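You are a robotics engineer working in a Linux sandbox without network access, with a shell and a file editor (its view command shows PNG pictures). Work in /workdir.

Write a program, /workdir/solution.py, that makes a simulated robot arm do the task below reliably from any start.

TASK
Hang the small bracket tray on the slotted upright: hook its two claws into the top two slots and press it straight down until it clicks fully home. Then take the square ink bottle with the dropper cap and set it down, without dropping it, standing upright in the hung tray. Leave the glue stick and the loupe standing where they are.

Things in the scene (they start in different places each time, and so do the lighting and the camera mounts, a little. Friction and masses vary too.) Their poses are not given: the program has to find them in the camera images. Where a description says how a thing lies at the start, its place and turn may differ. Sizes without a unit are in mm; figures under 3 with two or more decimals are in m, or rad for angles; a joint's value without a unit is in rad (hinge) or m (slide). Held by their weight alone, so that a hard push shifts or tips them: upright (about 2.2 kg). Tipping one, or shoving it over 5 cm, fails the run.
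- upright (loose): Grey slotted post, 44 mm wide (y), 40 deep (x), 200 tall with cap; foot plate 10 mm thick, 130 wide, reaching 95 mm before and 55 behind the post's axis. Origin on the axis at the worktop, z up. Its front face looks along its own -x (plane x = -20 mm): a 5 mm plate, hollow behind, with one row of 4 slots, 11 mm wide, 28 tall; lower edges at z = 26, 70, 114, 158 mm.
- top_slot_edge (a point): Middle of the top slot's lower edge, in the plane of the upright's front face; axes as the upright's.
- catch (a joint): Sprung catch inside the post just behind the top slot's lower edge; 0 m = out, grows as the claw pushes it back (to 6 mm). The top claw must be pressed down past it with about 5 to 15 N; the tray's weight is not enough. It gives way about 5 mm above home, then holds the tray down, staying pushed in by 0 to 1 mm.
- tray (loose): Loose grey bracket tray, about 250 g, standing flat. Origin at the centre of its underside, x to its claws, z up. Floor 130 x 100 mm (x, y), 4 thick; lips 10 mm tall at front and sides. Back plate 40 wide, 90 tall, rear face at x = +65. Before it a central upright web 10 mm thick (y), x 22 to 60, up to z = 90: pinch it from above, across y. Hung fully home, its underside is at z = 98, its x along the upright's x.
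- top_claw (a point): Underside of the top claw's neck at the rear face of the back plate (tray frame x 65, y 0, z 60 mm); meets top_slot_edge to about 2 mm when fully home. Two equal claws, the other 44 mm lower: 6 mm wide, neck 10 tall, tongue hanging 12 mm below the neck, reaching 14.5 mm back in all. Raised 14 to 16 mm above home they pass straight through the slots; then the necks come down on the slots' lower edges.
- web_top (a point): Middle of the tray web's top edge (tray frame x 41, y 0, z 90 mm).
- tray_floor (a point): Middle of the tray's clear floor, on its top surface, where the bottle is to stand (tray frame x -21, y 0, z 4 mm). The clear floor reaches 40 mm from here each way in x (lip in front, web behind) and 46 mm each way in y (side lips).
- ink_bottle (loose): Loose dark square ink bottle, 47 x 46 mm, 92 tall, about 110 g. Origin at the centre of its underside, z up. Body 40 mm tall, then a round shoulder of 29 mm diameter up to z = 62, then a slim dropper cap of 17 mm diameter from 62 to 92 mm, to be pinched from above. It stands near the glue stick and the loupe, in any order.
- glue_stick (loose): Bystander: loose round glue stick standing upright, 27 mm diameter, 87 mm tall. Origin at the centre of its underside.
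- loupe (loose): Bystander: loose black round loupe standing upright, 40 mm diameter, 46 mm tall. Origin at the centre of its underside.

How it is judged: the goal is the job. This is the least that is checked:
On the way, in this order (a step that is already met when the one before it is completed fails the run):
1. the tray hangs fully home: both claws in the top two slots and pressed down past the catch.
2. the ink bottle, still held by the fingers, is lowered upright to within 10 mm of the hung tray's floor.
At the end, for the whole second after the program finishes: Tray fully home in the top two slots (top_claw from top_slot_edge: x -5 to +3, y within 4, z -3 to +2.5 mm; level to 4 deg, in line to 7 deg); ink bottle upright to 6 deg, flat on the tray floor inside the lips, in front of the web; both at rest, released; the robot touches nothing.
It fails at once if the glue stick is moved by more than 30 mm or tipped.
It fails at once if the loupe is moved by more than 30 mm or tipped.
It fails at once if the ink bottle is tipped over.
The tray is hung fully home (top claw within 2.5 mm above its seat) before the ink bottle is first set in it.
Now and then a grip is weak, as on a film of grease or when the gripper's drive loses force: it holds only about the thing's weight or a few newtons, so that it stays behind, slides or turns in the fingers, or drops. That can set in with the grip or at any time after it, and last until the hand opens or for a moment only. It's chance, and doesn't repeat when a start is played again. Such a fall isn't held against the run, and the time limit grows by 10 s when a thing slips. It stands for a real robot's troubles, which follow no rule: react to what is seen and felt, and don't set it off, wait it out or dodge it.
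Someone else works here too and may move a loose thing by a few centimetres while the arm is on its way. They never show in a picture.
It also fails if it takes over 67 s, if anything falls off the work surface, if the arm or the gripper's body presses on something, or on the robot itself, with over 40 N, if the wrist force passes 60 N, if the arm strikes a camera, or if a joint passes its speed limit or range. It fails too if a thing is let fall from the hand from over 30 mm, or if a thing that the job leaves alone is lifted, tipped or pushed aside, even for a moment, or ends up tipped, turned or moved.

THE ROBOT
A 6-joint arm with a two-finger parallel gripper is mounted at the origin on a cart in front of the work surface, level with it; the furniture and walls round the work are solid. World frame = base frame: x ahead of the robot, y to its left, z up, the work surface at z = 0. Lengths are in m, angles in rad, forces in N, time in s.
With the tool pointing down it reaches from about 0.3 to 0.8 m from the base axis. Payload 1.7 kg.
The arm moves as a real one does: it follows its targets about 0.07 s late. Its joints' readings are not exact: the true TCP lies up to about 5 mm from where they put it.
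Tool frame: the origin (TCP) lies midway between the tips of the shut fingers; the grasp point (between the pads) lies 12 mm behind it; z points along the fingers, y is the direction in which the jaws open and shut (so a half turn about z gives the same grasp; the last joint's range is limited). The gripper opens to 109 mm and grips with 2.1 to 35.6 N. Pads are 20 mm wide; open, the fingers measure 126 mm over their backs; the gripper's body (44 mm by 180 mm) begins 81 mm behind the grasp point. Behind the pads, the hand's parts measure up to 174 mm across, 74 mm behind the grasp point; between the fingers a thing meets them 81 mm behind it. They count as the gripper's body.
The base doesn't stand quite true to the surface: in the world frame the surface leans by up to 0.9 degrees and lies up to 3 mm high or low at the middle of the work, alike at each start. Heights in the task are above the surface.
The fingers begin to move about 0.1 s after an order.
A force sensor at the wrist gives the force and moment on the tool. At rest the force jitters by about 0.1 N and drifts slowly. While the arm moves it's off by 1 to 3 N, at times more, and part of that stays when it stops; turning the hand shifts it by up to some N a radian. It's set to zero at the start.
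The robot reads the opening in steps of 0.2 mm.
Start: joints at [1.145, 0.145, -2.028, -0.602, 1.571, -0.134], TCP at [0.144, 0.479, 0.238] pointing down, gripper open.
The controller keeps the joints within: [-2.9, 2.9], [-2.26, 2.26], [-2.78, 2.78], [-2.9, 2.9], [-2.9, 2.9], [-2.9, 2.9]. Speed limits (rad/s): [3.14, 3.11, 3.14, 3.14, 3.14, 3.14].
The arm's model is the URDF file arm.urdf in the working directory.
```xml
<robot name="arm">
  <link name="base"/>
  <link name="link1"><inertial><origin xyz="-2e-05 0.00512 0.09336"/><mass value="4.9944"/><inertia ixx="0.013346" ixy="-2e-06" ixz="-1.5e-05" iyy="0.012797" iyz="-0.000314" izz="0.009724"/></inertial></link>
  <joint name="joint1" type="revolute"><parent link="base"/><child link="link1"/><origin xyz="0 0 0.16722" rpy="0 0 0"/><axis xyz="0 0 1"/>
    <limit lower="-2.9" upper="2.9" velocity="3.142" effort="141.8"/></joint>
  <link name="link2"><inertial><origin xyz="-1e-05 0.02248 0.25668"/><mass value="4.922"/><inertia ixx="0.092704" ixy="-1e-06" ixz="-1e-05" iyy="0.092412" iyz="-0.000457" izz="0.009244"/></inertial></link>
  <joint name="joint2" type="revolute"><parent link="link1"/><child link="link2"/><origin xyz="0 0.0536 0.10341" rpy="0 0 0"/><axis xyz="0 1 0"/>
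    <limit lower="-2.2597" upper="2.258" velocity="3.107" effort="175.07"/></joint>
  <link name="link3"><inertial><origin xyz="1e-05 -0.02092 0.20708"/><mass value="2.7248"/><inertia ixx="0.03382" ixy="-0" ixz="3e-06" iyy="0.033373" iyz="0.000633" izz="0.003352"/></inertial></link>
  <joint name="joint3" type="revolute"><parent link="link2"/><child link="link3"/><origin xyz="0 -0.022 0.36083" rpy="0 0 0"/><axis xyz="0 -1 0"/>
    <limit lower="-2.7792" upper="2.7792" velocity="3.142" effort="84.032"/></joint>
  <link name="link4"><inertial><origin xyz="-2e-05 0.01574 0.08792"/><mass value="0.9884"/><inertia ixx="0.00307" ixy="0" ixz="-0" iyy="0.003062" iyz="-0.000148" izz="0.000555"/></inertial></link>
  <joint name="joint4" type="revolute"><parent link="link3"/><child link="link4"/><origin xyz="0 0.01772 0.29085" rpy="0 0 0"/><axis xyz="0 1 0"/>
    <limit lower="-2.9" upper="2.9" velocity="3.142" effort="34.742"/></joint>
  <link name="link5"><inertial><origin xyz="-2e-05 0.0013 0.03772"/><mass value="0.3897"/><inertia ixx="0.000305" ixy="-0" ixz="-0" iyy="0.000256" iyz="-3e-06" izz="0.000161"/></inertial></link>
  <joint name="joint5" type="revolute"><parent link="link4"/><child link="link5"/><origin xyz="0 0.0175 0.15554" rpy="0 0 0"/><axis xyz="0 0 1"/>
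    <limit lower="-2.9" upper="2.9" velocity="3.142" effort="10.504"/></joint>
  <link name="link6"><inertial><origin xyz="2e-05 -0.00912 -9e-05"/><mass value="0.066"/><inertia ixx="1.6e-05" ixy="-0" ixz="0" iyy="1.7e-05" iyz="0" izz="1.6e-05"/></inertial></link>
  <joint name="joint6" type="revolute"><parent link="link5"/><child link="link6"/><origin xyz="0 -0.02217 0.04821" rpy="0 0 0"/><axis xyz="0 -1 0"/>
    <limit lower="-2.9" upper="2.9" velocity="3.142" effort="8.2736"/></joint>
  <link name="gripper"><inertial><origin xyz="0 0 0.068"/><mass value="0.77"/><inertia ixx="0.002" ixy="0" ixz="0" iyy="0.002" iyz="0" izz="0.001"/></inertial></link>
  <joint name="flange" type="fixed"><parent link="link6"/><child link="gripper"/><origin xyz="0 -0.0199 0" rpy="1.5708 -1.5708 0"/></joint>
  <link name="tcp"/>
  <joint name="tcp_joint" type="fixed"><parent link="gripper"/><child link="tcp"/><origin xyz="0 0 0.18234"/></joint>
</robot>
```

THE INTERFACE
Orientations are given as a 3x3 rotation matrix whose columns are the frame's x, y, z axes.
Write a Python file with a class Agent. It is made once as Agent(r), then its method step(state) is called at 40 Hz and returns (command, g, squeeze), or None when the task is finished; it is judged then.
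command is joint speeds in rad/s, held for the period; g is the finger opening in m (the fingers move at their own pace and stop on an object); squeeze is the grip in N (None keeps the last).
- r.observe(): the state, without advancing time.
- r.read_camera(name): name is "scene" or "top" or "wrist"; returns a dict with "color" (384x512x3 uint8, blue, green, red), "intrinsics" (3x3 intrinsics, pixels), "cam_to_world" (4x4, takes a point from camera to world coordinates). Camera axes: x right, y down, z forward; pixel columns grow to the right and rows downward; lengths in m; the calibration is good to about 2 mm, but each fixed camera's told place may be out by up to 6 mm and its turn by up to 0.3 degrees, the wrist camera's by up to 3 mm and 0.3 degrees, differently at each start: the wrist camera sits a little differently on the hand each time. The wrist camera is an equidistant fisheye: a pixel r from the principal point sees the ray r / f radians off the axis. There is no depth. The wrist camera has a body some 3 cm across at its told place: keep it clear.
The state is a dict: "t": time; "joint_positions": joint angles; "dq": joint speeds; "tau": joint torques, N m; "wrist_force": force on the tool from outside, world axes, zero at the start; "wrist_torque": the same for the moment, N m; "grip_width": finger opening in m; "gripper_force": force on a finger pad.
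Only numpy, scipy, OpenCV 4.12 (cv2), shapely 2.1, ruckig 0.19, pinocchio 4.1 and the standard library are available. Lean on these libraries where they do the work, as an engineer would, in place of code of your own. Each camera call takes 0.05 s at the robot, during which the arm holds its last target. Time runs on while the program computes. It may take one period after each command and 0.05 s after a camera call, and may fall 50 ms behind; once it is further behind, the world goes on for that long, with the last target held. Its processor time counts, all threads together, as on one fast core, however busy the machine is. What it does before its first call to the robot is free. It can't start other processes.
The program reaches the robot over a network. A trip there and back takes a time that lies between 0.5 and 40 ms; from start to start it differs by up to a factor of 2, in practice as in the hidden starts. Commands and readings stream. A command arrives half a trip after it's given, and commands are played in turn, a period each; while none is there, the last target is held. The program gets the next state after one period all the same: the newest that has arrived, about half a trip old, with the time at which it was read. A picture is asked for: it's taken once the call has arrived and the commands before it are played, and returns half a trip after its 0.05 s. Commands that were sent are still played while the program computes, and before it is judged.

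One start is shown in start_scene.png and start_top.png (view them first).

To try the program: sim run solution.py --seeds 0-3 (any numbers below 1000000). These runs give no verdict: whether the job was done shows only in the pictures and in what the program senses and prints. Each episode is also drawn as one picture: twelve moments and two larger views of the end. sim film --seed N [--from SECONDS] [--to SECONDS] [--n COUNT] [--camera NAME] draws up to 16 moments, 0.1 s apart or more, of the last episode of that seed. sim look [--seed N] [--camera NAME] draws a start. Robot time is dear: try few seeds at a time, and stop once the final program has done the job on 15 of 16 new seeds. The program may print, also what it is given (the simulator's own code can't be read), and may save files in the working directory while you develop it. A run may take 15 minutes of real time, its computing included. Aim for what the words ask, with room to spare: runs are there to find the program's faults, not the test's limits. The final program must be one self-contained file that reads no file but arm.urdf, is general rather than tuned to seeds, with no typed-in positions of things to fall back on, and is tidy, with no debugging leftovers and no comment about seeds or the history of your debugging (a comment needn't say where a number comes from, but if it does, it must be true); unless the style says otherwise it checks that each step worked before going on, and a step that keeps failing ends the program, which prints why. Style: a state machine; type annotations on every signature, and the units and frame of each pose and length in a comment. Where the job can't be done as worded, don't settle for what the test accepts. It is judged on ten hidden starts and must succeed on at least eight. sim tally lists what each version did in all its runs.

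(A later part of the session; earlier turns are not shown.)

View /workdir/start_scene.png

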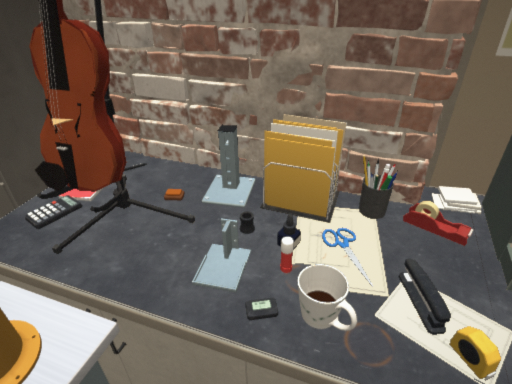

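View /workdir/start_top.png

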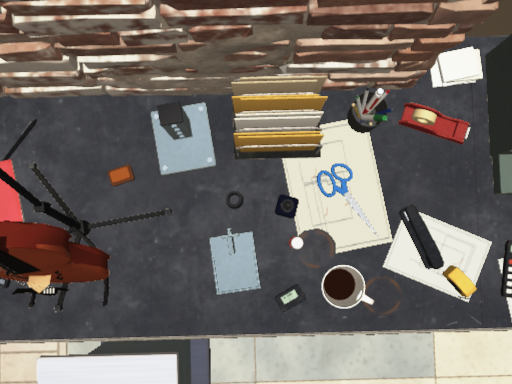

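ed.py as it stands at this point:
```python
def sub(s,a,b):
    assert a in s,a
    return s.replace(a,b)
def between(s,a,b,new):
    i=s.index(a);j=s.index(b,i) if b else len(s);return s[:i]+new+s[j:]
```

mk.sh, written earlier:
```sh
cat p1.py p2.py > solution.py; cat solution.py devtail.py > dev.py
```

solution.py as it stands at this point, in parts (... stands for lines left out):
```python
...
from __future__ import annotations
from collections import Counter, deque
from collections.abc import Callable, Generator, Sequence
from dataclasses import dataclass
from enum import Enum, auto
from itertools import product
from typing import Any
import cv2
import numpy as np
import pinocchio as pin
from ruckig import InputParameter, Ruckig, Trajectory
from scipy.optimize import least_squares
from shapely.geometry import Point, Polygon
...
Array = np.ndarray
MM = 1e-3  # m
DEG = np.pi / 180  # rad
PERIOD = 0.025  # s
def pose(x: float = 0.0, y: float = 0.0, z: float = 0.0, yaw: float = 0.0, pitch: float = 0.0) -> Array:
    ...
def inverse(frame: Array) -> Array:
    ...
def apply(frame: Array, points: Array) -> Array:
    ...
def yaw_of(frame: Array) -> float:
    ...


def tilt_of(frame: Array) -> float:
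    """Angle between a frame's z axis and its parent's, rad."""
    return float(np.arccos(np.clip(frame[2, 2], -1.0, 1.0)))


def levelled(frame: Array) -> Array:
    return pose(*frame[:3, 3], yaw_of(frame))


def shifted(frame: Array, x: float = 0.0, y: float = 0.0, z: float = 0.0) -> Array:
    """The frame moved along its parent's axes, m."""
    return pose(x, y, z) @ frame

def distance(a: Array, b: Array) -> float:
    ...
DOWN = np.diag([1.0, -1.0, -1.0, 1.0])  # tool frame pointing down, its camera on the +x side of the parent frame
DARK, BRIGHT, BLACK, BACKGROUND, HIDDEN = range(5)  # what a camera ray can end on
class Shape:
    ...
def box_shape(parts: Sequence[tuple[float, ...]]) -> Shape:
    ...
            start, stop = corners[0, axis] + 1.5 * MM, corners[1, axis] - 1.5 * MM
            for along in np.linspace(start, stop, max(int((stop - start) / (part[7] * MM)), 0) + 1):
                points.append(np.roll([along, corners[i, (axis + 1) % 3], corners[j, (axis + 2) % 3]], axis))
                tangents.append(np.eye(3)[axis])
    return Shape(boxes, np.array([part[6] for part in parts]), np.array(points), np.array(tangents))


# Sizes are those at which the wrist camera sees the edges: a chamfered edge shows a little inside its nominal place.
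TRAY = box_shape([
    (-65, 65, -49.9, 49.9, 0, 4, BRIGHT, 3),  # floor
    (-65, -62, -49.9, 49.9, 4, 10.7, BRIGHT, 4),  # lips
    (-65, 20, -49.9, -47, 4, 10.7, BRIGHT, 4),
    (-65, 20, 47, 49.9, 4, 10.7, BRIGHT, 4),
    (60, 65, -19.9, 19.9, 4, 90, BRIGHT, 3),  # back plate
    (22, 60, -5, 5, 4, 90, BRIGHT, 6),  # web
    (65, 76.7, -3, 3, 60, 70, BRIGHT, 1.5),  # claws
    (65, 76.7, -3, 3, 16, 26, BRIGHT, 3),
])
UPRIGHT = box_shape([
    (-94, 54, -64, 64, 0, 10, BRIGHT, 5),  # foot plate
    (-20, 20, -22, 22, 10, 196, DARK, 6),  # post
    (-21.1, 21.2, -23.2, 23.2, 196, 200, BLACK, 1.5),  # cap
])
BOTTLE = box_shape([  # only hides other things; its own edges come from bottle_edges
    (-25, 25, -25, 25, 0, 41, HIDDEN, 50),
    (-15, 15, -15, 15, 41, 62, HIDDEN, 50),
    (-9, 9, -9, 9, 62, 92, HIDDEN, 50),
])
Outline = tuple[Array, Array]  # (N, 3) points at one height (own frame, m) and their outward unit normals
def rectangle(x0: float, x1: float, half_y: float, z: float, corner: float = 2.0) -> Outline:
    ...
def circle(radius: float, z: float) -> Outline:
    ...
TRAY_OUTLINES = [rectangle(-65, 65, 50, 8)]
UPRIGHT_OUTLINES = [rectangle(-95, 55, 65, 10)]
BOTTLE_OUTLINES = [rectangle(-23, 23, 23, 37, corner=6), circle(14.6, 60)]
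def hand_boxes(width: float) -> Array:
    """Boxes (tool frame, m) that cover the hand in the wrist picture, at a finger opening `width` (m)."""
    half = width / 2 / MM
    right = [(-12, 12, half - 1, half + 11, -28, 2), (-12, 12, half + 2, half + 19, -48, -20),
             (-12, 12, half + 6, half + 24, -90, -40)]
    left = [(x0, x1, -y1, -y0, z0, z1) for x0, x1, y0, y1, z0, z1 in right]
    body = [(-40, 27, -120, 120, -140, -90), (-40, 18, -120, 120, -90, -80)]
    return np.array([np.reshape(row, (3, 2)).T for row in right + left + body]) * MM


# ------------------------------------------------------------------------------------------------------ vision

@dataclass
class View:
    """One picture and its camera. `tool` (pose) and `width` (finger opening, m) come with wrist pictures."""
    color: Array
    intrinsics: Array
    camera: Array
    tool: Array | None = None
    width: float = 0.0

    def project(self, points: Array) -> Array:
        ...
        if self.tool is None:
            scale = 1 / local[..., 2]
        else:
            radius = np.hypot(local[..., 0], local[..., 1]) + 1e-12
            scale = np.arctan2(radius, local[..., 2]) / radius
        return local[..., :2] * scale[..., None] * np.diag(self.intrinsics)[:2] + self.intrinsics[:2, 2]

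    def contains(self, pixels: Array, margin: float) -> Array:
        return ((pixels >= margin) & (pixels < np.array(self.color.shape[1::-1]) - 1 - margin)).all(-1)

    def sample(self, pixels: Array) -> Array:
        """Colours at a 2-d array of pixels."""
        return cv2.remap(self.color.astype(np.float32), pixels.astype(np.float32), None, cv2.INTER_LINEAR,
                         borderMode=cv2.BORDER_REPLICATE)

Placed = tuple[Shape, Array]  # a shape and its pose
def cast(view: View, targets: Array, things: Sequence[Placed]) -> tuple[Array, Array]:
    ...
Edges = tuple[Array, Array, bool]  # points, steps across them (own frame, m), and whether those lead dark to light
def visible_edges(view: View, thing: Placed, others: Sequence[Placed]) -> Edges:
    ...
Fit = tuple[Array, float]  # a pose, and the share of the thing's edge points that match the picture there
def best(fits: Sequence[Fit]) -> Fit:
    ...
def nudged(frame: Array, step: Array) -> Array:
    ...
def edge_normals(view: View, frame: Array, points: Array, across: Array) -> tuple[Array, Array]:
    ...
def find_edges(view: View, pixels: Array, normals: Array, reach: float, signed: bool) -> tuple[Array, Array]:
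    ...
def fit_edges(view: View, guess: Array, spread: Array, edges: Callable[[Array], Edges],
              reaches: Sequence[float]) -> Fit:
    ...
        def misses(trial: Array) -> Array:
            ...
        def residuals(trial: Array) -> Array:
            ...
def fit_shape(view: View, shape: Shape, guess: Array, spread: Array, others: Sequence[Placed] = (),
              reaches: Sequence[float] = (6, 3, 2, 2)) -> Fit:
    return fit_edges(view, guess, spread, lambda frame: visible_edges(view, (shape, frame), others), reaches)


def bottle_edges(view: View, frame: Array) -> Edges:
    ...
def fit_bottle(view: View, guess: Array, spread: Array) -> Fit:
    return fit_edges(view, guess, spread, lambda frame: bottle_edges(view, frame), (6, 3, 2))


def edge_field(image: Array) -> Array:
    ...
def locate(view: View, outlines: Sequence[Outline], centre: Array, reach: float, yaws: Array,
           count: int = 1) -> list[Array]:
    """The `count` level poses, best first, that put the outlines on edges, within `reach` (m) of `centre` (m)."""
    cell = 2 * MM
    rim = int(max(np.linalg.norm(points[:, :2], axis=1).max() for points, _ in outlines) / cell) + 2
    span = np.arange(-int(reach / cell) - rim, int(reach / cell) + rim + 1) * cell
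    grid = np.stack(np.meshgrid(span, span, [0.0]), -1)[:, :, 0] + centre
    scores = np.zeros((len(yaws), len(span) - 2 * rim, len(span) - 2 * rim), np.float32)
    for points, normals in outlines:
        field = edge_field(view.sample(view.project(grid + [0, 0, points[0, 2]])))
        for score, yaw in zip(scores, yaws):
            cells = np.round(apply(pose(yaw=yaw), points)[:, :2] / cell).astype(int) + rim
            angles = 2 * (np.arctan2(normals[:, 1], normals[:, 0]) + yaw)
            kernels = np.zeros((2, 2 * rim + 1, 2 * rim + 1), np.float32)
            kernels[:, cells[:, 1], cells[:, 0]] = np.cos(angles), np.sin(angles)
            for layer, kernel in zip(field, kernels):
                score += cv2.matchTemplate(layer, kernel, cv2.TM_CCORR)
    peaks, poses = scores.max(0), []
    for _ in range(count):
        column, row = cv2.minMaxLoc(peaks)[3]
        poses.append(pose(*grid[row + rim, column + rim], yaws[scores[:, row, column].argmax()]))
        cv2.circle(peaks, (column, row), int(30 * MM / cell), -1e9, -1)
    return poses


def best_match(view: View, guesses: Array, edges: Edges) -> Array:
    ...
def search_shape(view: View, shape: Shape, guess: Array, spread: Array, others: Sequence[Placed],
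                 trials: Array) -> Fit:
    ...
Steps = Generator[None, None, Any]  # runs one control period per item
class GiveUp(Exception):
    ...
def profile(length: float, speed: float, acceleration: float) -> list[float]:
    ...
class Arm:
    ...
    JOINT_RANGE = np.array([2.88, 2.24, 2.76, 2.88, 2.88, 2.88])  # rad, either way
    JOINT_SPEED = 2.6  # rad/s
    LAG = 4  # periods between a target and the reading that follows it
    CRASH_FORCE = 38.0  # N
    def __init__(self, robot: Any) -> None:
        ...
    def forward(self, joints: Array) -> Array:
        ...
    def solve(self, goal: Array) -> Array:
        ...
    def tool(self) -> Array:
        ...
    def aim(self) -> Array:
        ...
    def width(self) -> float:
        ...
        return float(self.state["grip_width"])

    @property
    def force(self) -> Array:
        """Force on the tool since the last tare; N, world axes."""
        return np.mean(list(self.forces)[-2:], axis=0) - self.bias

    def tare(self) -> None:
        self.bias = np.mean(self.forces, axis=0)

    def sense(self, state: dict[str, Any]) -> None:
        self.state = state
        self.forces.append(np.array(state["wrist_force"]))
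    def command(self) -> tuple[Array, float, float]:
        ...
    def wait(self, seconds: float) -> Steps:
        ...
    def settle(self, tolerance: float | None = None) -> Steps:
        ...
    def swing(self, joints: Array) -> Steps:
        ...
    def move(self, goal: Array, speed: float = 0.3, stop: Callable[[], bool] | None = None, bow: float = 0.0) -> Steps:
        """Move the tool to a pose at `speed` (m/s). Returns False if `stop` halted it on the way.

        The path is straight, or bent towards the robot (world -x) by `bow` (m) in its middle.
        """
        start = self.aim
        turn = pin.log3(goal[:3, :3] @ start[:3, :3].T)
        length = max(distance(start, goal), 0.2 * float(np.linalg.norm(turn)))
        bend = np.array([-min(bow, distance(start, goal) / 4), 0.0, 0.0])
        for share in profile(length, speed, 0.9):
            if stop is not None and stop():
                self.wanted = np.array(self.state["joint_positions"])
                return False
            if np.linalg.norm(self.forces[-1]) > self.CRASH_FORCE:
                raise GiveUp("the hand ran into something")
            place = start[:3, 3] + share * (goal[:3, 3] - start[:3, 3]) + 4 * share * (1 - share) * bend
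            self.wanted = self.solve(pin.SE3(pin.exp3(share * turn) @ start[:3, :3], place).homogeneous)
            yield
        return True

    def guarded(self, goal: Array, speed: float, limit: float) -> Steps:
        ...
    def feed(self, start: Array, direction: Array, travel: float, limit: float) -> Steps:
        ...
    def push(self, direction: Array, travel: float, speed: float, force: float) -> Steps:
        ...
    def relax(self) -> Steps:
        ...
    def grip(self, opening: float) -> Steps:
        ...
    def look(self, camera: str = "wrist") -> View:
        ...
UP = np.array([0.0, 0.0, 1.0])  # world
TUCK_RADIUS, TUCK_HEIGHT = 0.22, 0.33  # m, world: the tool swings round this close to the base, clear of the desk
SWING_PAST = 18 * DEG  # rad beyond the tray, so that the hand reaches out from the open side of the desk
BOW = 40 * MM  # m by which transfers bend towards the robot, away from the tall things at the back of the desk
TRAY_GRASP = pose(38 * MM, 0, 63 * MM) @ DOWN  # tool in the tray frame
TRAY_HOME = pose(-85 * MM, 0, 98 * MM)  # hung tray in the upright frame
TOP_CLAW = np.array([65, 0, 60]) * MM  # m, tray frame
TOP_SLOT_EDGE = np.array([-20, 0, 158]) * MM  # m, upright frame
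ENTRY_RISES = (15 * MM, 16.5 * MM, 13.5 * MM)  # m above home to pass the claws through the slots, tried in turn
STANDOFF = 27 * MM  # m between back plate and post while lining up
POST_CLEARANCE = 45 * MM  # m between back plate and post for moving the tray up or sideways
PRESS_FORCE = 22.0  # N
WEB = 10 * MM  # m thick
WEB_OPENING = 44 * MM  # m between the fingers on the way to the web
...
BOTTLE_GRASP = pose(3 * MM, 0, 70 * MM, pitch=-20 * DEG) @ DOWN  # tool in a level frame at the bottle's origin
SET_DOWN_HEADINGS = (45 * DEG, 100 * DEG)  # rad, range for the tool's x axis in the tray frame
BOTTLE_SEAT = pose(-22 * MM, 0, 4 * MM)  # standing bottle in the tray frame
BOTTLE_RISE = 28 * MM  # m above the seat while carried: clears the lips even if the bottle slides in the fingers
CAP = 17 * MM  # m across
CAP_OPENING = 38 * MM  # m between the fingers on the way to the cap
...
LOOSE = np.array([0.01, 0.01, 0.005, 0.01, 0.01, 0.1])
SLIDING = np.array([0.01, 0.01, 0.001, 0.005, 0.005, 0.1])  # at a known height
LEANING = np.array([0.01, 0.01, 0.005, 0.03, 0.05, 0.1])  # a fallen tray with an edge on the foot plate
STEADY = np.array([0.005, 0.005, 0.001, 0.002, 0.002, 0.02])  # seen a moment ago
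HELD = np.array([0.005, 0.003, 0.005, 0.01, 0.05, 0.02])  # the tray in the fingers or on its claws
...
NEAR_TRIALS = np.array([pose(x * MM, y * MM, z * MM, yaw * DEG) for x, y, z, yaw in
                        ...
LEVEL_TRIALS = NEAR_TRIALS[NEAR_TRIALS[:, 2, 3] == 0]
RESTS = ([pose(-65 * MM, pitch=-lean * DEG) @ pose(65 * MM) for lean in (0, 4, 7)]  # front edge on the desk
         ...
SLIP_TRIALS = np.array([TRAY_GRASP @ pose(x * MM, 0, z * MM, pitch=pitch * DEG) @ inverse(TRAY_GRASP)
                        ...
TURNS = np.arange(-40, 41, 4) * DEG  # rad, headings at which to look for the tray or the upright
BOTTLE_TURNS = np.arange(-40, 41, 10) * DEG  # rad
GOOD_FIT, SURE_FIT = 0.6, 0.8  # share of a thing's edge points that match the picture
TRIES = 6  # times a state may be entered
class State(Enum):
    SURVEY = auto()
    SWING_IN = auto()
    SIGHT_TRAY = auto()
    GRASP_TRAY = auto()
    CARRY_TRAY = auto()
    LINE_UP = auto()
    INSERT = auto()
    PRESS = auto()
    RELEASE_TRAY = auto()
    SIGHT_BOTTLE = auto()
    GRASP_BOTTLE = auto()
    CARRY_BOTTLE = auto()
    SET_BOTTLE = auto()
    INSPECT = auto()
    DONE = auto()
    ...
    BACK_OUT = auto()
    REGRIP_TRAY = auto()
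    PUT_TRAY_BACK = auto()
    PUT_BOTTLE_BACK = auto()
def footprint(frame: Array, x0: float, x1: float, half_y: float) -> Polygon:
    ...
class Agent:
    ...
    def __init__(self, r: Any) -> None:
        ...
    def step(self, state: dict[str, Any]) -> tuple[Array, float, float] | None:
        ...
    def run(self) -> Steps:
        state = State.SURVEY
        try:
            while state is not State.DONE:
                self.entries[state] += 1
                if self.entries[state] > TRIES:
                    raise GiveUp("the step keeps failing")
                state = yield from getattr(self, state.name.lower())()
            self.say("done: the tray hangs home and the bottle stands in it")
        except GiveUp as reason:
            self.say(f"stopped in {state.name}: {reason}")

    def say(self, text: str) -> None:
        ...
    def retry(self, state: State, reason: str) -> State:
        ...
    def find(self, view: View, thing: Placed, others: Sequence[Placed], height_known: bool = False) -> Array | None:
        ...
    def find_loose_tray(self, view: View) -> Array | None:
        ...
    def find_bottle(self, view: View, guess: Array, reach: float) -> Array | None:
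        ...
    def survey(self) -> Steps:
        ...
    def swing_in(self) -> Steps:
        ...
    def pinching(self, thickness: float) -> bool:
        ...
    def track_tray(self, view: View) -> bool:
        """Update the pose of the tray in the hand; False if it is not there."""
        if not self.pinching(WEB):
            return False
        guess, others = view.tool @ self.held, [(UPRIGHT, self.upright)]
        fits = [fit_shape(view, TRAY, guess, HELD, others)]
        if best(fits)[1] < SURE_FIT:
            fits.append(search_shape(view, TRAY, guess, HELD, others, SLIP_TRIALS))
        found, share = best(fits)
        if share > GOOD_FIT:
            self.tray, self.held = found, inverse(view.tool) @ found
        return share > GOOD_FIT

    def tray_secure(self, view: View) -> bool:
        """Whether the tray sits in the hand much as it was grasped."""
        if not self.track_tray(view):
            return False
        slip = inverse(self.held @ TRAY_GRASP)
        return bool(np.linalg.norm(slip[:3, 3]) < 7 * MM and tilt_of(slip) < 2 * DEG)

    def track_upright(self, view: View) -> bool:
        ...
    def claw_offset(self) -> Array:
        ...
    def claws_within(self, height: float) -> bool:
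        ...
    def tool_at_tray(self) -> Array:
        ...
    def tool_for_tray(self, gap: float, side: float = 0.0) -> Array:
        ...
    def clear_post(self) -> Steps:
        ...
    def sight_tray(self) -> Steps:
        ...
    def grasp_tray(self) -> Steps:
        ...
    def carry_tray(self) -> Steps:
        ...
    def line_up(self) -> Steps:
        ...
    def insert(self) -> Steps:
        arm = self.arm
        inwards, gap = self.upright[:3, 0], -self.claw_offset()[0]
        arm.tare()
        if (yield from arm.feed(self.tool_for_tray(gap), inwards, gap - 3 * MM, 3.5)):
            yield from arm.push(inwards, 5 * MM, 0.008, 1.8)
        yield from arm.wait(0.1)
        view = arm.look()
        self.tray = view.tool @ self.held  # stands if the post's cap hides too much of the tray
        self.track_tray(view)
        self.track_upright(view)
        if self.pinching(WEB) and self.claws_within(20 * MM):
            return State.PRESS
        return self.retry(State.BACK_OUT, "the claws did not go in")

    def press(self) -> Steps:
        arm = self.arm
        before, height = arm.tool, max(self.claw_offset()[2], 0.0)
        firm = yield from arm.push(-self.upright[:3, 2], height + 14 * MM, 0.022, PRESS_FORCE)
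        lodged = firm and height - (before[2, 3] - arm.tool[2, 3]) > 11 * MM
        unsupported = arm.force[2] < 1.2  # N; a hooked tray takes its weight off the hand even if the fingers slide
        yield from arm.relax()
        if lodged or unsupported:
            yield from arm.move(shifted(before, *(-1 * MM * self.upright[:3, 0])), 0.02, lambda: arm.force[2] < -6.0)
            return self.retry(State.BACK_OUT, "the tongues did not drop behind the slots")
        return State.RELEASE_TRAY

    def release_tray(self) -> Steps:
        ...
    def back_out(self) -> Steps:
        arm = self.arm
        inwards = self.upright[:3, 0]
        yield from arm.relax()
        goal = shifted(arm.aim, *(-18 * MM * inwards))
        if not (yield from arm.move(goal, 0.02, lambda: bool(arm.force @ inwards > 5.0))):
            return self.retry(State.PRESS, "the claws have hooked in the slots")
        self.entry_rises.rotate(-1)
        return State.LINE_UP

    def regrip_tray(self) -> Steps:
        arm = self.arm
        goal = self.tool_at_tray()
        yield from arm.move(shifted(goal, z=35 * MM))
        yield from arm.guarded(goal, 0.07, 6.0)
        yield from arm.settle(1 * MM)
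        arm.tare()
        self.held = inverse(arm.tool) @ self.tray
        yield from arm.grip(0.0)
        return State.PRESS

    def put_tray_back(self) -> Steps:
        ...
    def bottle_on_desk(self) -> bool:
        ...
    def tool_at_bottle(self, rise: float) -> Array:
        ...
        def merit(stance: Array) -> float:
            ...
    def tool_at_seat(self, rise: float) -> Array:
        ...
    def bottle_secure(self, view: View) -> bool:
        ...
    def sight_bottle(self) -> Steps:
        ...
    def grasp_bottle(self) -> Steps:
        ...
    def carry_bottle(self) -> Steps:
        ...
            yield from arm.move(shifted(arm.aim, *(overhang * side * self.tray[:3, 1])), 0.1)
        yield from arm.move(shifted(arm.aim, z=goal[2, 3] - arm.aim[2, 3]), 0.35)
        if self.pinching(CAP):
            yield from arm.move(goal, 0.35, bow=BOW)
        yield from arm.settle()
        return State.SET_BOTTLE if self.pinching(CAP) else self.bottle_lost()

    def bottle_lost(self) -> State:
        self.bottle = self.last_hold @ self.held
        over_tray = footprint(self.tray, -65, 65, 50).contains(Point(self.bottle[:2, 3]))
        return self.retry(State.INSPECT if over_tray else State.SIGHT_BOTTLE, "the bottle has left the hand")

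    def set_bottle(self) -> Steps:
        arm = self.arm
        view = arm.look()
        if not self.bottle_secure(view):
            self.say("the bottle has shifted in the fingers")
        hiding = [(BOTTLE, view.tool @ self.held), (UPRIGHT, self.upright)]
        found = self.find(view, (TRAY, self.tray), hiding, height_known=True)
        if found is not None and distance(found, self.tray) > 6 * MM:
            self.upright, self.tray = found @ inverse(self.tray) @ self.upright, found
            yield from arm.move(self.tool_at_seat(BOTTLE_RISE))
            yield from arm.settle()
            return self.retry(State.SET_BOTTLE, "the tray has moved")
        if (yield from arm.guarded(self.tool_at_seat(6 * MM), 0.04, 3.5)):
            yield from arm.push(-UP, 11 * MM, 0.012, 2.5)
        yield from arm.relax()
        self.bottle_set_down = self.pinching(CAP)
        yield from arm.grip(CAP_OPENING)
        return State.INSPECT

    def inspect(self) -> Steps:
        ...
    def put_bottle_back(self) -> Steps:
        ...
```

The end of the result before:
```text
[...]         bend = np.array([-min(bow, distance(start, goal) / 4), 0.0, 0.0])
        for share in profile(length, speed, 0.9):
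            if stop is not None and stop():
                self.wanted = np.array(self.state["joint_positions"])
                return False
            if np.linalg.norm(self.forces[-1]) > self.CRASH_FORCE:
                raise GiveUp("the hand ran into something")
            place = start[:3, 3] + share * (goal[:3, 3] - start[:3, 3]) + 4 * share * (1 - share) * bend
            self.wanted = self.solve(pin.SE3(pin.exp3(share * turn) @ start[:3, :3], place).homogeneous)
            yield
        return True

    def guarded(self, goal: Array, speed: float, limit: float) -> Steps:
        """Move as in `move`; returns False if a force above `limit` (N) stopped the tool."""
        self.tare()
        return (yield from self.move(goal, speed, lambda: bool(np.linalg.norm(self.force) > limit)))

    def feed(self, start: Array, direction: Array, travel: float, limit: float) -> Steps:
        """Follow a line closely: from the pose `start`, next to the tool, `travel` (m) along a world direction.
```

```bash
cd /workdir; python3 - <<'E'
from ed import *
s=open('p2.py').read()
s=between(s,"        if (yield from arm.guarded(self.tool_at_seat(6","        yield from arm.relax()\n        self.bottle_set_down",'''        if not (yield from arm.guarded(self.tool_at_seat(6 * MM), 0.04, 3.5)):
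            yield from arm.wait(0.2)  # an early stop may be the sensor's drift: feel again from rest
            arm.tare()
        yield from arm.push(-UP, arm.aim[2, 3] - self.tool_at_seat(-5 * MM)[2, 3], 0.012, 2.5)
''')
s=between(s,"        self.tray = view.tool @ self.held  # stands","            return State.PRESS",'''        self.tray = view.tool @ self.held
        hidden = len(visible_edges(view, (TRAY, self.tray), [(UPRIGHT, self.upright)])[0]) < 30  # by the post's cap
        located = self.pinching(WEB) if hidden else self.track_tray(view)
        self.track_upright(view)
        if located and self.claws_within(20 * MM):
''')
s=sub(s,"    def tare(self)",'''    @property
    def gripping(self) -> bool:
        """Whether the pads press with at least half the ordered grip."""
        return bool(self.state["gripper_force"] > self.squeeze / 2)

    def tare(self)''')
s=sub(s,"        return bool(np.linalg.norm(slip[:3, 3]) < 7 * MM and tilt_of(slip) < 2 * DEG)","        return self.arm.gripping and np.linalg.norm(slip[:3, 3]) < 7 * MM and tilt_of(slip) < 2 * DEG")
s=sub(s,"            return False\n        return True\n\n    def sight_bottle","            return False\n        return self.arm.gripping\n\n    def sight_bottle")
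s=sub(s,'"the bottle has shifted in the fingers"','"the bottle is slipping in the fingers"')
s=sub(s,'''            self.say("done: the tray hangs home and the bottle stands in it")
''','''            claw = (self.claw_offset() / MM).round(1)
            bottle = (apply(inverse(self.tray @ BOTTLE_SEAT), self.bottle[:3, 3]) / MM).round(1)
            self.say(f"done: top claw seen {claw} mm from the slot's edge, bottle {bottle} mm from its seat")
''')
s=sub(s,"    def bottle_lost(self) -> State:\n",'    def bottle_lost(self) -> State:\n        """The state that looks for the bottle where it left the hand."""\n')
open('p2.py','w').write(s)
s=open('p1.py').read()
s=sub(s,"""    color: Array
    intrinsics: Array
    camera: Array
    tool: Array | None = None
    width: float = 0.0
""","""    color: Array
    intrinsics: Array  # px
    camera: Array  # pose, world
    tool: Array | None = None  # pose, world
    width: float = 0.0  # m between the fingers
""")
s=sub(s,'`tool` (pose) and `width` (finger opening, m) come with wrist pictures.','`tool` and `width` come only with pictures from the wrist\'s fisheye.')
s=sub(s,"# Sizes are those at which the wrist camera sees the edges: a chamfered edge shows a little inside its nominal place.","# Sizes in mm, own frames, as the wrist camera sees the edges: a chamfered one shows a little inside its true place.")
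s=sub(s,"def levelled(frame: Array) -> Array:\n",'def levelled(frame: Array) -> Array:\n    """The frame with its z axis turned along its parent\'s."""\n')
s=sub(s,"-> Fit:\n    return fit_edges(view, guess, spread, lambda frame: visible",'-> Fit:\n    """Fit the tray or the upright, partly hidden by `others`, from a close guess (pose, world)."""\n    return fit_edges(view, guess, spread, lambda frame: visible')
s=sub(s,"-> Fit:\n    return fit_edges(view, guess, spread, lambda frame: bottle",'-> Fit:\n    """Fit the bottle from a close guess (pose, world)."""\n    return fit_edges(view, guess, spread, lambda frame: bottle')
s=sub(s,"margin: float) -> Array:\n",'margin: float) -> Array:\n        """Which pixels lie at least `margin` px inside the picture."""\n')
s=sub(s,"within `reach` (m) of `centre` (m).","within `reach` of `centre` (m, world).")
open('p1.py','w').write(s)
E
sh mk.sh; awk 'length>120' solution.py; sed -n '/-- job/,$p' solution.py
```

```text
# --------------------------------------------------------------------------------------------------------- job

UP = np.array([0.0, 0.0, 1.0])  # world
TUCK_RADIUS, TUCK_HEIGHT = 0.22, 0.33  # m, world: the tool swings round this close to the base, clear of the desk
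SWING_PAST = 18 * DEG  # rad beyond the tray, so that the hand reaches out from the open side of the desk
BOW = 40 * MM  # m by which transfers bend towards the robot, away from the tall things at the back of the desk

TRAY_GRASP = pose(38 * MM, 0, 63 * MM) @ DOWN  # tool in the tray frame
TRAY_HOME = pose(-85 * MM, 0, 98 * MM)  # hung tray in the upright frame
TOP_CLAW = np.array([65, 0, 60]) * MM  # m, tray frame
TOP_SLOT_EDGE = np.array([-20, 0, 158]) * MM  # m, upright frame
ENTRY_RISES = (15 * MM, 16.5 * MM, 13.5 * MM)  # m above home to pass the claws through the slots, tried in turn
STANDOFF = 27 * MM  # m between back plate and post while lining up
POST_CLEARANCE = 45 * MM  # m between back plate and post for moving the tray up or sideways
PRESS_FORCE = 22.0  # N
WEB = 10 * MM  # m thick
WEB_OPENING = 44 * MM  # m between the fingers on the way to the web

# The hand leans back from the bottle. That keeps it off whatever stands behind the bottle, and after about a
# quarter turn it holds the wrist out to the right of the tray.
BOTTLE_GRASP = pose(3 * MM, 0, 70 * MM, pitch=-20 * DEG) @ DOWN  # tool in a level frame at the bottle's origin
SET_DOWN_HEADINGS = (45 * DEG, 100 * DEG)  # rad, range for the tool's x axis in the tray frame
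BOTTLE_SEAT = pose(-22 * MM, 0, 4 * MM)  # standing bottle in the tray frame
BOTTLE_RISE = 28 * MM  # m above the seat while carried: clears the lips even if the bottle slides in the fingers
CAP = 17 * MM  # m across
CAP_OPENING = 38 * MM  # m between the fingers on the way to the cap

# How far a guessed pose may be out: m along, then rad about, the thing's own x, y, z.
LOOSE = np.array([0.01, 0.01, 0.005, 0.01, 0.01, 0.1])
SLIDING = np.array([0.01, 0.01, 0.001, 0.005, 0.005, 0.1])  # at a known height
LEANING = np.array([0.01, 0.01, 0.005, 0.03, 0.05, 0.1])  # a fallen tray with an edge on the foot plate
STEADY = np.array([0.005, 0.005, 0.001, 0.002, 0.002, 0.02])  # seen a moment ago
HELD = np.array([0.005, 0.003, 0.005, 0.01, 0.05, 0.02])  # the tray in the fingers or on its claws
# Poses to try about a guess, in the guess's own frame.
NEAR_TRIALS = np.array([pose(x * MM, y * MM, z * MM, yaw * DEG) for x, y, z, yaw in
                        product(range(-6, 7, 2), range(-6, 7, 2), (-8, 0, 8), (-3, 0, 3))])
LEVEL_TRIALS = NEAR_TRIALS[NEAR_TRIALS[:, 2, 3] == 0]
RESTS = ([pose(-65 * MM, pitch=-lean * DEG) @ pose(65 * MM) for lean in (0, 4, 7)]  # front edge on the desk
         + [pose(65 * MM, 0, 10 * MM, pitch=lean * DEG) @ pose(-65 * MM) for lean in (0, 4, 7)])  # rear on the plate
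SLIP_TRIALS = np.array([TRAY_GRASP @ pose(x * MM, 0, z * MM, pitch=pitch * DEG) @ inverse(TRAY_GRASP)
                        for x, z, pitch in product(range(-8, 9, 2), range(-8, 33, 4), range(-8, 33, 2))])
TURNS = np.arange(-40, 41, 4) * DEG  # rad, headings at which to look for the tray or the upright
BOTTLE_TURNS = np.arange(-40, 41, 10) * DEG  # rad
GOOD_FIT, SURE_FIT = 0.6, 0.8  # share of a thing's edge points that match the picture
TRIES = 6  # times a state may be entered


class State(Enum):
    SURVEY = auto()
    SWING_IN = auto()
    SIGHT_TRAY = auto()
    GRASP_TRAY = auto()
    CARRY_TRAY = auto()
    LINE_UP = auto()
    INSERT = auto()
    PRESS = auto()
    RELEASE_TRAY = auto()
    SIGHT_BOTTLE = auto()
    GRASP_BOTTLE = auto()
    CARRY_BOTTLE = auto()
    SET_BOTTLE = auto()
    INSPECT = auto()
    DONE = auto()
    # recoveries
    BACK_OUT = auto()
    REGRIP_TRAY = auto()
    PUT_TRAY_BACK = auto()
    PUT_BOTTLE_BACK = auto()


def footprint(frame: Array, x0: float, x1: float, half_y: float) -> Polygon:
    """World plan (m) of a rectangle given in mm in a level frame."""
    corners = np.array([[x0, -half_y, 0], [x1, -half_y, 0], [x1, half_y, 0], [x0, half_y, 0]]) * MM
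    return Polygon(apply(frame, corners)[:, :2])


class Agent:
    """State machine. Each state is the method of its name, which runs for many periods and returns the next state."""

    def __init__(self, r: Any) -> None:
        self.arm = Arm(r)
        self.tray = self.upright = self.bottle = np.eye(4)  # latest known poses, world
        self.picked_from = np.eye(4)  # tool pose at the latest grasp of a thing that stood properly, world
        self.last_hold = np.eye(4)  # tool pose when the fingers last had something between them, world
        self.held = np.eye(4)  # the grasped thing in the tool frame
        self.side_error = 0.0  # m along tool y at which the wrist camera sees the middle of the jaws
        self.entry_rises = deque(ENTRY_RISES)
        self.bottle_set_down = False
        self.entries: Counter[State] = Counter()
        self.machine = self.run()

    def step(self, state: dict[str, Any]) -> tuple[Array, float, float] | None:
        self.arm.sense(state)
        if self.arm.opening == 0 and self.arm.width > WEB / 2:
            self.last_hold = self.arm.tool
        try:
            next(self.machine)
        except StopIteration:
            return None
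        return self.arm.command()

    def run(self) -> Steps:
        state = State.SURVEY
        try:
            while state is not State.DONE:
                self.entries[state] += 1
                if self.entries[state] > TRIES:
                    raise GiveUp("the step keeps failing")
                state = yield from getattr(self, state.name.lower())()
            claw = (self.claw_offset() / MM).round(1)
            bottle = (apply(inverse(self.tray @ BOTTLE_SEAT), self.bottle[:3, 3]) / MM).round(1)
            self.say(f"done: top claw seen {claw} mm from the slot's edge, bottle {bottle} mm from its seat")
        except GiveUp as reason:
            self.say(f"stopped in {state.name}: {reason}")

    def say(self, text: str) -> None:
        print(f"{self.arm.state['t']:5.1f} s  {text}")

    def retry(self, state: State, reason: str) -> State:
        self.say(f"{reason}; going to {state.name}")
        return state

    # ---- finding things

    def find(self, view: View, thing: Placed, others: Sequence[Placed], height_known: bool = False) -> Array | None:
        """Pose of the tray or the upright, which may have been moved from its given pose; None if it is not seen."""
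        shape, guess = thing
        spread, trials = (SLIDING, LEVEL_TRIALS) if height_known else (LOOSE, NEAR_TRIALS)
        fits = [fit_shape(view, shape, guess, spread, others)] if height_known else []
        if not fits or best(fits)[1] < SURE_FIT:
            fits.append(search_shape(view, shape, guess, spread, others, trials))
        if best(fits)[1] < SURE_FIT:
            outlines = TRAY_OUTLINES if shape is TRAY else UPRIGHT_OUTLINES
            for start in locate(view, outlines, guess[:3, 3], 80 * MM, yaw_of(guess) + TURNS, 2):
                fits.append(search_shape(view, shape, start, spread, others, trials))
        found, share = best(fits)
        return found if share > GOOD_FIT else None

    def find_loose_tray(self, view: View) -> Array | None:
        """Pose of the tray on the desk or, after a fall, partly on the foot plate; None if it is not seen."""
        others = [(UPRIGHT, self.upright)]
        found = self.find(view, (TRAY, self.tray), others)
        rough = self.tray if found is None else found
        if not footprint(rough, -65, 65, 50).intersects(footprint(self.upright, -95, 55, 65)):
            return found
        flat = pose(*rough[:2, 3], self.upright[2, 3], yaw_of(rough))
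        starts = [rough] + [flat @ rest for rest in RESTS]
        found, share = best([search_shape(view, TRAY, start, LEANING, others, LEVEL_TRIALS) for start in starts])
        return found if share > GOOD_FIT else None

    def find_bottle(self, view: View, guess: Array, reach: float) -> Array | None:
        """Pose of the standing bottle within `reach` (m) of the guess; None if it is not seen."""
        found, share = fit_bottle(view, locate(view, BOTTLE_OUTLINES, guess[:3, 3], reach, BOTTLE_TURNS)[0], SLIDING)
        return found if share > GOOD_FIT else None

    def survey(self) -> Steps:
        view = self.arm.look("top")
        below = view.camera[:3, 3] * [1, 1, 0]  # m, world
        fits = {
            "tray": fit_shape(view, TRAY, locate(view, TRAY_OUTLINES, below, 0.28, TURNS)[0], SLIDING),
            "upright": fit_shape(view, UPRIGHT, locate(view, UPRIGHT_OUTLINES, below, 0.36, TURNS)[0], SLIDING),
            "bottle": fit_bottle(view, locate(view, BOTTLE_OUTLINES, below, 0.28, BOTTLE_TURNS)[0], SLIDING),
        }
        yield
        for name, (_, share) in fits.items():
            if share < GOOD_FIT:
                return self.retry(State.SURVEY, f"the top camera shows no {name}")
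        self.tray, self.upright, self.bottle = (levelled(found) for found, _ in fits.values())
        return State.SWING_IN

    def swing_in(self) -> Steps:
        arm = self.arm
        start = np.arctan2(arm.aim[1, 3], arm.aim[0, 3])
        joints = arm.solve(pose(yaw=start) @ pose(TUCK_RADIUS, 0, TUCK_HEIGHT) @ DOWN)
        yield from arm.swing(joints)
        turn = np.arctan2(self.tray[1, 3], self.tray[0, 3]) - start
        turn += np.sign(turn) * SWING_PAST
        yield from arm.swing(joints + [turn, 0, 0, 0, 0, 0])
        return State.SIGHT_TRAY

    # ---- the tray

    def pinching(self, thickness: float) -> bool:
        """Whether the fingers are shut on something about `thickness` (m) thick."""
        return abs(self.arm.width - thickness) < 4 * MM

    def track_tray(self, view: View) -> bool:
        """Update the pose of the tray in the hand; False if it is not there."""
        if not self.pinching(WEB):
            return False
        guess, others = view.tool @ self.held, [(UPRIGHT, self.upright)]
        fits = [fit_shape(view, TRAY, guess, HELD, others)]
        if best(fits)[1] < SURE_FIT:
            fits.append(search_shape(view, TRAY, guess, HELD, others, SLIP_TRIALS))
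        found, share = best(fits)
        if share > GOOD_FIT:
            self.tray, self.held = found, inverse(view.tool) @ found
        return share > GOOD_FIT

    def tray_secure(self, view: View) -> bool:
        """Whether the tray sits in the hand much as it was grasped."""
        if not self.track_tray(view):
            return False
        slip = inverse(self.held @ TRAY_GRASP)
        return self.arm.gripping and np.linalg.norm(slip[:3, 3]) < 7 * MM and tilt_of(slip) < 2 * DEG

    def track_upright(self, view: View) -> bool:
        """Update the upright's pose from a view with the tray at its post; False if it is not where it was."""
        found, share = fit_shape(view, UPRIGHT, self.upright, STEADY, [(TRAY, self.tray)], (7, 3, 2))
        if share > GOOD_FIT:
            self.upright = found
        return share > GOOD_FIT

    def claw_offset(self) -> Array:
        """Top claw from the top slot's lower edge; m, upright axes."""
        return apply(inverse(self.upright) @ self.tray, TOP_CLAW) - TOP_SLOT_EDGE

    def claws_within(self, height: float) -> bool:
        """Whether the claws are through their slots and at most `height` (m) above home."""
        x, y, z = self.claw_offset()
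        return bool(-5 * MM < x < 3 * MM and abs(y) < 4 * MM and -6 * MM < z < height)

    def tool_at_tray(self) -> Array:
        """Tool pose that grasps the web where the tray is, with the hand upright even if the tray leans."""
        grasp = self.tray @ TRAY_GRASP @ pose(y=-self.side_error)
        return grasp if tilt_of(self.tray) < 2 * DEG else pose(*grasp[:3, 3], yaw_of(self.tray)) @ DOWN

    def tool_for_tray(self, gap: float, side: float = 0.0) -> Array:
        """Tool pose that holds the tray at entry height, `gap` before the post and `side` to its left (m)."""
        return self.upright @ pose(-gap, side, self.entry_rises[0]) @ TRAY_HOME @ inverse(self.held)

    def clear_post(self) -> Steps:
        """Draw the held tray straight back if its claws are close to the post."""
        shortfall = POST_CLEARANCE + self.claw_offset()[0]
        if shortfall > 2 * MM:
            yield from self.arm.move(shifted(self.arm.aim, *(-shortfall * self.upright[:3, 0])), 0.1)

    def sight_tray(self) -> Steps:
        arm = self.arm
        arm.opening = WEB_OPENING
        yield from arm.move(levelled(self.tray) @ pose(-10 * MM, -10 * MM, 150 * MM) @ DOWN)
        yield from arm.settle()
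        found = self.find_loose_tray(arm.look())
        if found is None:
            self.tray = locate(arm.look("scene"), TRAY_OUTLINES, self.tray[:3, 3], 0.12, 1.5 * TURNS)[0]
            return self.retry(State.SIGHT_TRAY, "the tray is not where it was")
        self.tray = found
        return State.GRASP_TRAY

    def grasp_tray(self) -> Steps:
        arm = self.arm
        in_view = self.claw_offset()[0] < -POST_CLEARANCE  # nearer the post, its cap hides the tray from the camera
        yield from arm.move(shifted(self.tool_at_tray(), z=42 * MM))
        yield from arm.settle()
        if in_view:
            found = self.find_loose_tray(arm.look())
            if found is None:
                return self.retry(State.SIGHT_TRAY, "the tray is not under the hand")
            moved, self.tray = distance(found, self.tray), found
            if moved > 6 * MM:
                return self.retry(State.GRASP_TRAY, "the tray has moved")
        grasp = self.tool_at_tray()
        if tilt_of(self.tray) < 2 * DEG and self.tray[2, 3] < self.upright[2, 3] + 6 * MM:
            self.picked_from = grasp
        ready = yield from arm.guarded(grasp, 0.07, 6.0)
        yield from arm.settle(1 * MM)
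        if ready and in_view:
            found, share = fit_shape(arm.look(), TRAY, self.tray, LOOSE, [(UPRIGHT, self.upright)])
            ready = share > GOOD_FIT and distance(found, self.tray) < 5 * MM
        if not ready:
            yield from arm.move(shifted(grasp, z=42 * MM))
            return self.retry(State.SIGHT_TRAY, "the web is not between the fingers")
        self.held = inverse(arm.tool) @ self.tray
        yield from arm.grip(0.0)
        yield from arm.move(shifted(grasp, z=15 * MM), 0.1)
        yield from self.clear_post()
        yield from arm.settle()
        if not self.tray_secure(arm.look()):
            return self.retry(State.PUT_TRAY_BACK, "the tray did not come up square with the hand")
        self.side_error = float(apply(self.held, TRAY_GRASP[:3, 3])[1])
        return State.CARRY_TRAY

    def carry_tray(self) -> Steps:
        arm = self.arm
        goal = self.tool_for_tray(65 * MM, -25 * MM)
        yield from self.clear_post()
        for waypoint, bow in ((shifted(arm.aim, z=goal[2, 3] - arm.aim[2, 3]), 0.0), (goal, BOW / 2)):
            yield from arm.move(waypoint, bow=bow)
            yield from arm.settle()
            view = arm.look()
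            if not self.tray_secure(view):
                return self.retry(State.PUT_TRAY_BACK, "the tray slipped on the way")
        found = self.find(view, (UPRIGHT, self.upright), [(TRAY, self.tray)])
        if found is None:
            self.upright = locate(arm.look("scene"), UPRIGHT_OUTLINES, self.upright[:3, 3], 0.06, TURNS)[0]
            return self.retry(State.CARRY_TRAY, "the upright is not where it was")
        self.upright = found
        return State.LINE_UP

    def line_up(self) -> Steps:
        arm = self.arm
        free = yield from arm.guarded(self.tool_for_tray(STANDOFF), 0.08, 6.0)
        yield from arm.settle()
        view = arm.look()
        if not self.tray_secure(view):
            return self.retry(State.PUT_TRAY_BACK, "the tray slipped before the post")
        if not (free and self.track_upright(view)):
            return self.retry(State.CARRY_TRAY, "the upright has moved")
        if np.linalg.norm(self.claw_offset() - [-STANDOFF, 0, self.entry_rises[0]]) > 4 * MM:
            return self.retry(State.LINE_UP, "the claws are not before the slots")
        return State.INSERT

    def insert(self) -> Steps:
        arm = self.arm
        inwards, gap = self.upright[:3, 0], -self.claw_offset()[0]
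        arm.tare()
        if (yield from arm.feed(self.tool_for_tray(gap), inwards, gap - 3 * MM, 3.5)):
            yield from arm.push(inwards, 5 * MM, 0.008, 1.8)
        yield from arm.wait(0.1)
        view = arm.look()
        self.tray = view.tool @ self.held
        hidden = len(visible_edges(view, (TRAY, self.tray), [(UPRIGHT, self.upright)])[0]) < 30  # by the post's cap
        located = self.pinching(WEB) if hidden else self.track_tray(view)
        self.track_upright(view)
        if located and self.claws_within(20 * MM):
            return State.PRESS
        return self.retry(State.BACK_OUT, "the claws did not go in")

    def press(self) -> Steps:
        arm = self.arm
        before, height = arm.tool, max(self.claw_offset()[2], 0.0)
        firm = yield from arm.push(-self.upright[:3, 2], height + 14 * MM, 0.022, PRESS_FORCE)
        lodged = firm and height - (before[2, 3] - arm.tool[2, 3]) > 11 * MM
        unsupported = arm.force[2] < 1.2  # N; a hooked tray takes its weight off the hand even if the fingers slide
        yield from arm.relax()
        if lodged or unsupported:
            yield from arm.move(shifted(before, *(-1 * MM * self.upright[:3, 0])), 0.02, lambda: arm.force[2] < -6.0)
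            return self.retry(State.BACK_OUT, "the tongues did not drop behind the slots")
        return State.RELEASE_TRAY

    def release_tray(self) -> Steps:
        arm = self.arm
        yield from arm.grip(WEB_OPENING)
        yield from arm.move(shifted(self.upright @ TRAY_HOME @ TRAY_GRASP, z=42 * MM) @ pose(-15 * MM), 0.15)
        yield from arm.settle()
        view = arm.look()
        found = self.find(view, (UPRIGHT, self.upright), [(TRAY, self.upright @ TRAY_HOME)], height_known=True)
        if found is not None:
            self.upright = found
        home = self.upright @ TRAY_HOME
        self.tray, share = search_shape(view, TRAY, home, HELD, [(UPRIGHT, self.upright)], NEAR_TRIALS)
        if share < GOOD_FIT:
            self.tray = levelled(self.upright @ pose(-110 * MM))
            return self.retry(State.SIGHT_TRAY, "the tray does not hang on the post")
        if not self.claws_within(1.5 * MM):
            return self.retry(State.REGRIP_TRAY, "the tray is not fully home")
        return State.SIGHT_BOTTLE

    def back_out(self) -> Steps:
        arm = self.arm
        inwards = self.upright[:3, 0]
        yield from arm.relax()
        goal = shifted(arm.aim, *(-18 * MM * inwards))
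        if not (yield from arm.move(goal, 0.02, lambda: bool(arm.force @ inwards > 5.0))):
            return self.retry(State.PRESS, "the claws have hooked in the slots")
        self.entry_rises.rotate(-1)
        return State.LINE_UP

    def regrip_tray(self) -> Steps:
        arm = self.arm
        goal = self.tool_at_tray()
        yield from arm.move(shifted(goal, z=35 * MM))
        yield from arm.guarded(goal, 0.07, 6.0)
        yield from arm.settle(1 * MM)
        arm.tare()
        self.held = inverse(arm.tool) @ self.tray
        yield from arm.grip(0.0)
        return State.PRESS

    def put_tray_back(self) -> Steps:
        """Stand the tray where it came from, or let it lie if it has left the hand."""
        arm = self.arm
        floor = self.picked_from[2, 3]  # m, world: tool height with the tray standing
        if not self.pinching(WEB) and distance(self.last_hold, self.upright @ TRAY_HOME @ TRAY_GRASP) < 40 * MM:
            return self.retry(State.RELEASE_TRAY, "the tray may have stayed on the post")
        if self.pinching(WEB) and np.linalg.norm((arm.aim - self.picked_from)[:2, 3]) > 10 * MM:
            yield from self.clear_post()
            droop = arm.tool[2, 3] - TRAY_GRASP[2, 3] - apply(self.tray, TRAY.points)[:, 2].min()
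            height = 113 * MM + np.clip(droop, 0.0, 40 * MM)  # m, passes over the small things on the desk
            if arm.aim[2, 3] < floor + 100 * MM:
                yield from arm.move(shifted(arm.aim, z=floor + height - arm.aim[2, 3]))
            yield from arm.move(shifted(self.picked_from, z=height), bow=BOW / 2)
        if self.pinching(WEB):
            yield from arm.guarded(shifted(self.picked_from, z=min(arm.aim[2, 3] - floor, 25 * MM)), 0.12, 8.0)
            yield from arm.push(-UP, arm.aim[2, 3] - floor, 0.04, 12.0)
            yield from arm.relax()
        self.tray = levelled(self.last_hold @ inverse(TRAY_GRASP))
        self.tray[2, 3] = floor - TRAY_GRASP[2, 3]
        yield from arm.grip(WEB_OPENING)
        yield from arm.move(shifted(arm.aim, z=max(floor + 50 * MM - arm.aim[2, 3], 0.0)))
        return State.SIGHT_TRAY

    # ---- the bottle

    def bottle_on_desk(self) -> bool:
        return bool(self.bottle[2, 3] < self.tray[2, 3] - 20 * MM)

    def tool_at_bottle(self, rise: float) -> Array:
        """Tool pose `rise` (m) above the grasp of the bottle; turned if the hung tray or the post is in the way."""
        tray, tall = footprint(self.tray, -65, 65, 50), footprint(self.tray, 22, 107, 24)

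        def merit(stance: Array) -> float:
            room = min(footprint(stance, -40, 15, 42).distance(tray), footprint(stance, -65, 15, 92).distance(tall))
            return min(room, 12 * MM) - abs(yaw_of(stance)) * MM

        headings = np.arange(-30, 61, 10) * DEG if self.bottle_on_desk() else [yaw_of(self.tray) + 70 * DEG]
        stance = max((pose(*self.bottle[:3, 3], heading) for heading in headings), key=merit)
        return shifted(stance @ BOTTLE_GRASP @ pose(y=-self.side_error), z=rise)

    def tool_at_seat(self, rise: float) -> Array:
        """Tool pose that holds the bottle `rise` (m) above its seat, as square to the tray as the wrist allows."""
        turns = np.arange(-180, 180, 2) * DEG
        headings = (turns + yaw_of(inverse(self.held)) + np.pi) % (2 * np.pi) - np.pi
        allowed = turns[(headings > SET_DOWN_HEADINGS[0]) & (headings < SET_DOWN_HEADINGS[1])]
        turn = allowed[np.cos(4 * allowed).argmax()]
        return self.tray @ BOTTLE_SEAT @ pose(z=rise, yaw=turn) @ inverse(self.held)

    def bottle_secure(self, view: View) -> bool:
        """Whether the bottle sits in the hand as it was grasped. Follows it if it has slid."""
        guess = view.tool @ self.held
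        fits = [fit_bottle(view, guess, LOOSE)]
        if best(fits)[1] < 0.9:
            fits.append(fit_bottle(view, shifted(guess, z=-14 * MM), LOOSE))
        found, share = best(fits)
        if not (self.pinching(CAP) and share > GOOD_FIT):
            return False
        if distance(found, guess) > 3 * MM:
            self.held = inverse(view.tool) @ levelled(found)
            return False
        return self.arm.gripping

    def sight_bottle(self) -> Steps:
        arm = self.arm
        arm.opening = 70 * MM
        self.bottle = shifted(levelled(self.bottle), z=self.upright[2, 3] - self.bottle[2, 3])
        rise = self.tray[2, 3] + 105 * MM - self.tool_at_bottle(0.0)[2, 3]  # m, keeps the fingers above the web
        back = (45 + 15 * ((self.entries[State.SIGHT_BOTTLE] - 1) % 3)) * MM  # m, a new viewpoint for each try
        yield from arm.move(shifted(self.tool_at_bottle(rise), x=-back), bow=BOW)
        yield from arm.settle()
        found = self.find_bottle(arm.look(), self.bottle, 100 * MM)
        if found is None:
            return self.retry(State.SIGHT_BOTTLE, "the bottle is not seen standing where it was")
        self.bottle = found
        return State.GRASP_BOTTLE

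    def grasp_bottle(self) -> Steps:
        arm = self.arm
        arm.opening = CAP_OPENING
        yield from arm.move(self.tool_at_bottle(40 * MM))
        yield from arm.settle()
        found = self.find_bottle(arm.look(), self.bottle, 60 * MM)
        if found is None:
            return self.retry(State.SIGHT_BOTTLE, "the bottle is not under the hand")
        moved, self.bottle = distance(found, self.bottle), found
        if moved > 5 * MM:
            return self.retry(State.GRASP_BOTTLE, "the bottle has moved")
        self.picked_from = self.tool_at_bottle(0.0)
        free = yield from arm.guarded(self.picked_from, 0.06, 4.0)
        yield from arm.settle(0.7 * MM)
        found, share = fit_bottle(arm.look(), self.bottle, SLIDING)
        if not free or share < GOOD_FIT or distance(found, self.bottle) > 4 * MM:
            yield from arm.move(shifted(self.picked_from, z=40 * MM))
            return self.retry(State.GRASP_BOTTLE, "the cap is not between the fingers")
        yield from arm.grip(0.0)
        view = arm.look()
        self.held = inverse(view.tool) @ levelled(fit_bottle(view, found, LOOSE)[0])
        yield from arm.move(shifted(self.picked_from, z=12 * MM), 0.1)
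        yield from arm.settle()
        if not self.bottle_secure(arm.look()):
            return self.retry(State.PUT_BOTTLE_BACK, "the bottle did not come up with the hand")
        return State.CARRY_BOTTLE

    def carry_bottle(self) -> Steps:
        arm = self.arm
        goal = self.tool_at_seat(BOTTLE_RISE)
        overhang = 38 * MM - Point(self.bottle[:2, 3]).distance(footprint(self.tray, -65, 65, 50))
        if self.bottle_on_desk() and overhang > 0:
            side = np.sign(apply(inverse(self.tray), self.bottle[:3, 3])[1])
            yield from arm.move(shifted(arm.aim, *(overhang * side * self.tray[:3, 1])), 0.1)
        yield from arm.move(shifted(arm.aim, z=goal[2, 3] - arm.aim[2, 3]), 0.35)
        if self.pinching(CAP):
            yield from arm.move(goal, 0.35, bow=BOW)
        yield from arm.settle()
        return State.SET_BOTTLE if self.pinching(CAP) else self.bottle_lost()

    def bottle_lost(self) -> State:
        """The state that looks for the bottle where it left the hand."""
        self.bottle = self.last_hold @ self.held
        over_tray = footprint(self.tray, -65, 65, 50).contains(Point(self.bottle[:2, 3]))
        return self.retry(State.INSPECT if over_tray else State.SIGHT_BOTTLE, "the bottle has left the hand")

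    def set_bottle(self) -> Steps:
        arm = self.arm
        view = arm.look()
        if not self.bottle_secure(view):
            self.say("the bottle is slipping in the fingers")
        hiding = [(BOTTLE, view.tool @ self.held), (UPRIGHT, self.upright)]
        found = self.find(view, (TRAY, self.tray), hiding, height_known=True)
        if found is not None and distance(found, self.tray) > 6 * MM:
            self.upright, self.tray = found @ inverse(self.tray) @ self.upright, found
            yield from arm.move(self.tool_at_seat(BOTTLE_RISE))
            yield from arm.settle()
            return self.retry(State.SET_BOTTLE, "the tray has moved")
        if not (yield from arm.guarded(self.tool_at_seat(6 * MM), 0.04, 3.5)):
            yield from arm.wait(0.2)  # an early stop may be the sensor's drift: feel again from rest
            arm.tare()
        yield from arm.push(-UP, arm.aim[2, 3] - self.tool_at_seat(-5 * MM)[2, 3], 0.012, 2.5)
        yield from arm.relax()
        self.bottle_set_down = self.pinching(CAP)
        yield from arm.grip(CAP_OPENING)
        return State.INSPECT

    def inspect(self) -> Steps:
        arm = self.arm
        seat = self.tray @ BOTTLE_SEAT
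        arm.opening = CAP_OPENING
        yield from arm.move(shifted(arm.aim, z=seat[2, 3] + 112 * MM - arm.aim[2, 3]), 0.15)
        yield from arm.settle()
        found = self.find_bottle(arm.look(), seat, 45 * MM)
        if found is None:
            self.bottle = self.last_hold @ self.held
            return self.retry(State.SIGHT_BOTTLE, "the bottle is not seen standing in the tray")
        self.bottle = found
        inside = footprint(self.tray, -62, 22, 47).contains(footprint(found, -23, 23, 23))
        if not (self.bottle_set_down and inside):
            return self.retry(State.GRASP_BOTTLE, "the bottle was not set down properly")
        return State.DONE

    def put_bottle_back(self) -> Steps:
        arm = self.arm
        yield from arm.guarded(self.picked_from, 0.03, 4.0)
        yield from arm.grip(CAP_OPENING)
        yield from arm.move(shifted(self.picked_from, z=40 * MM))
        return State.GRASP_BOTTLE
```

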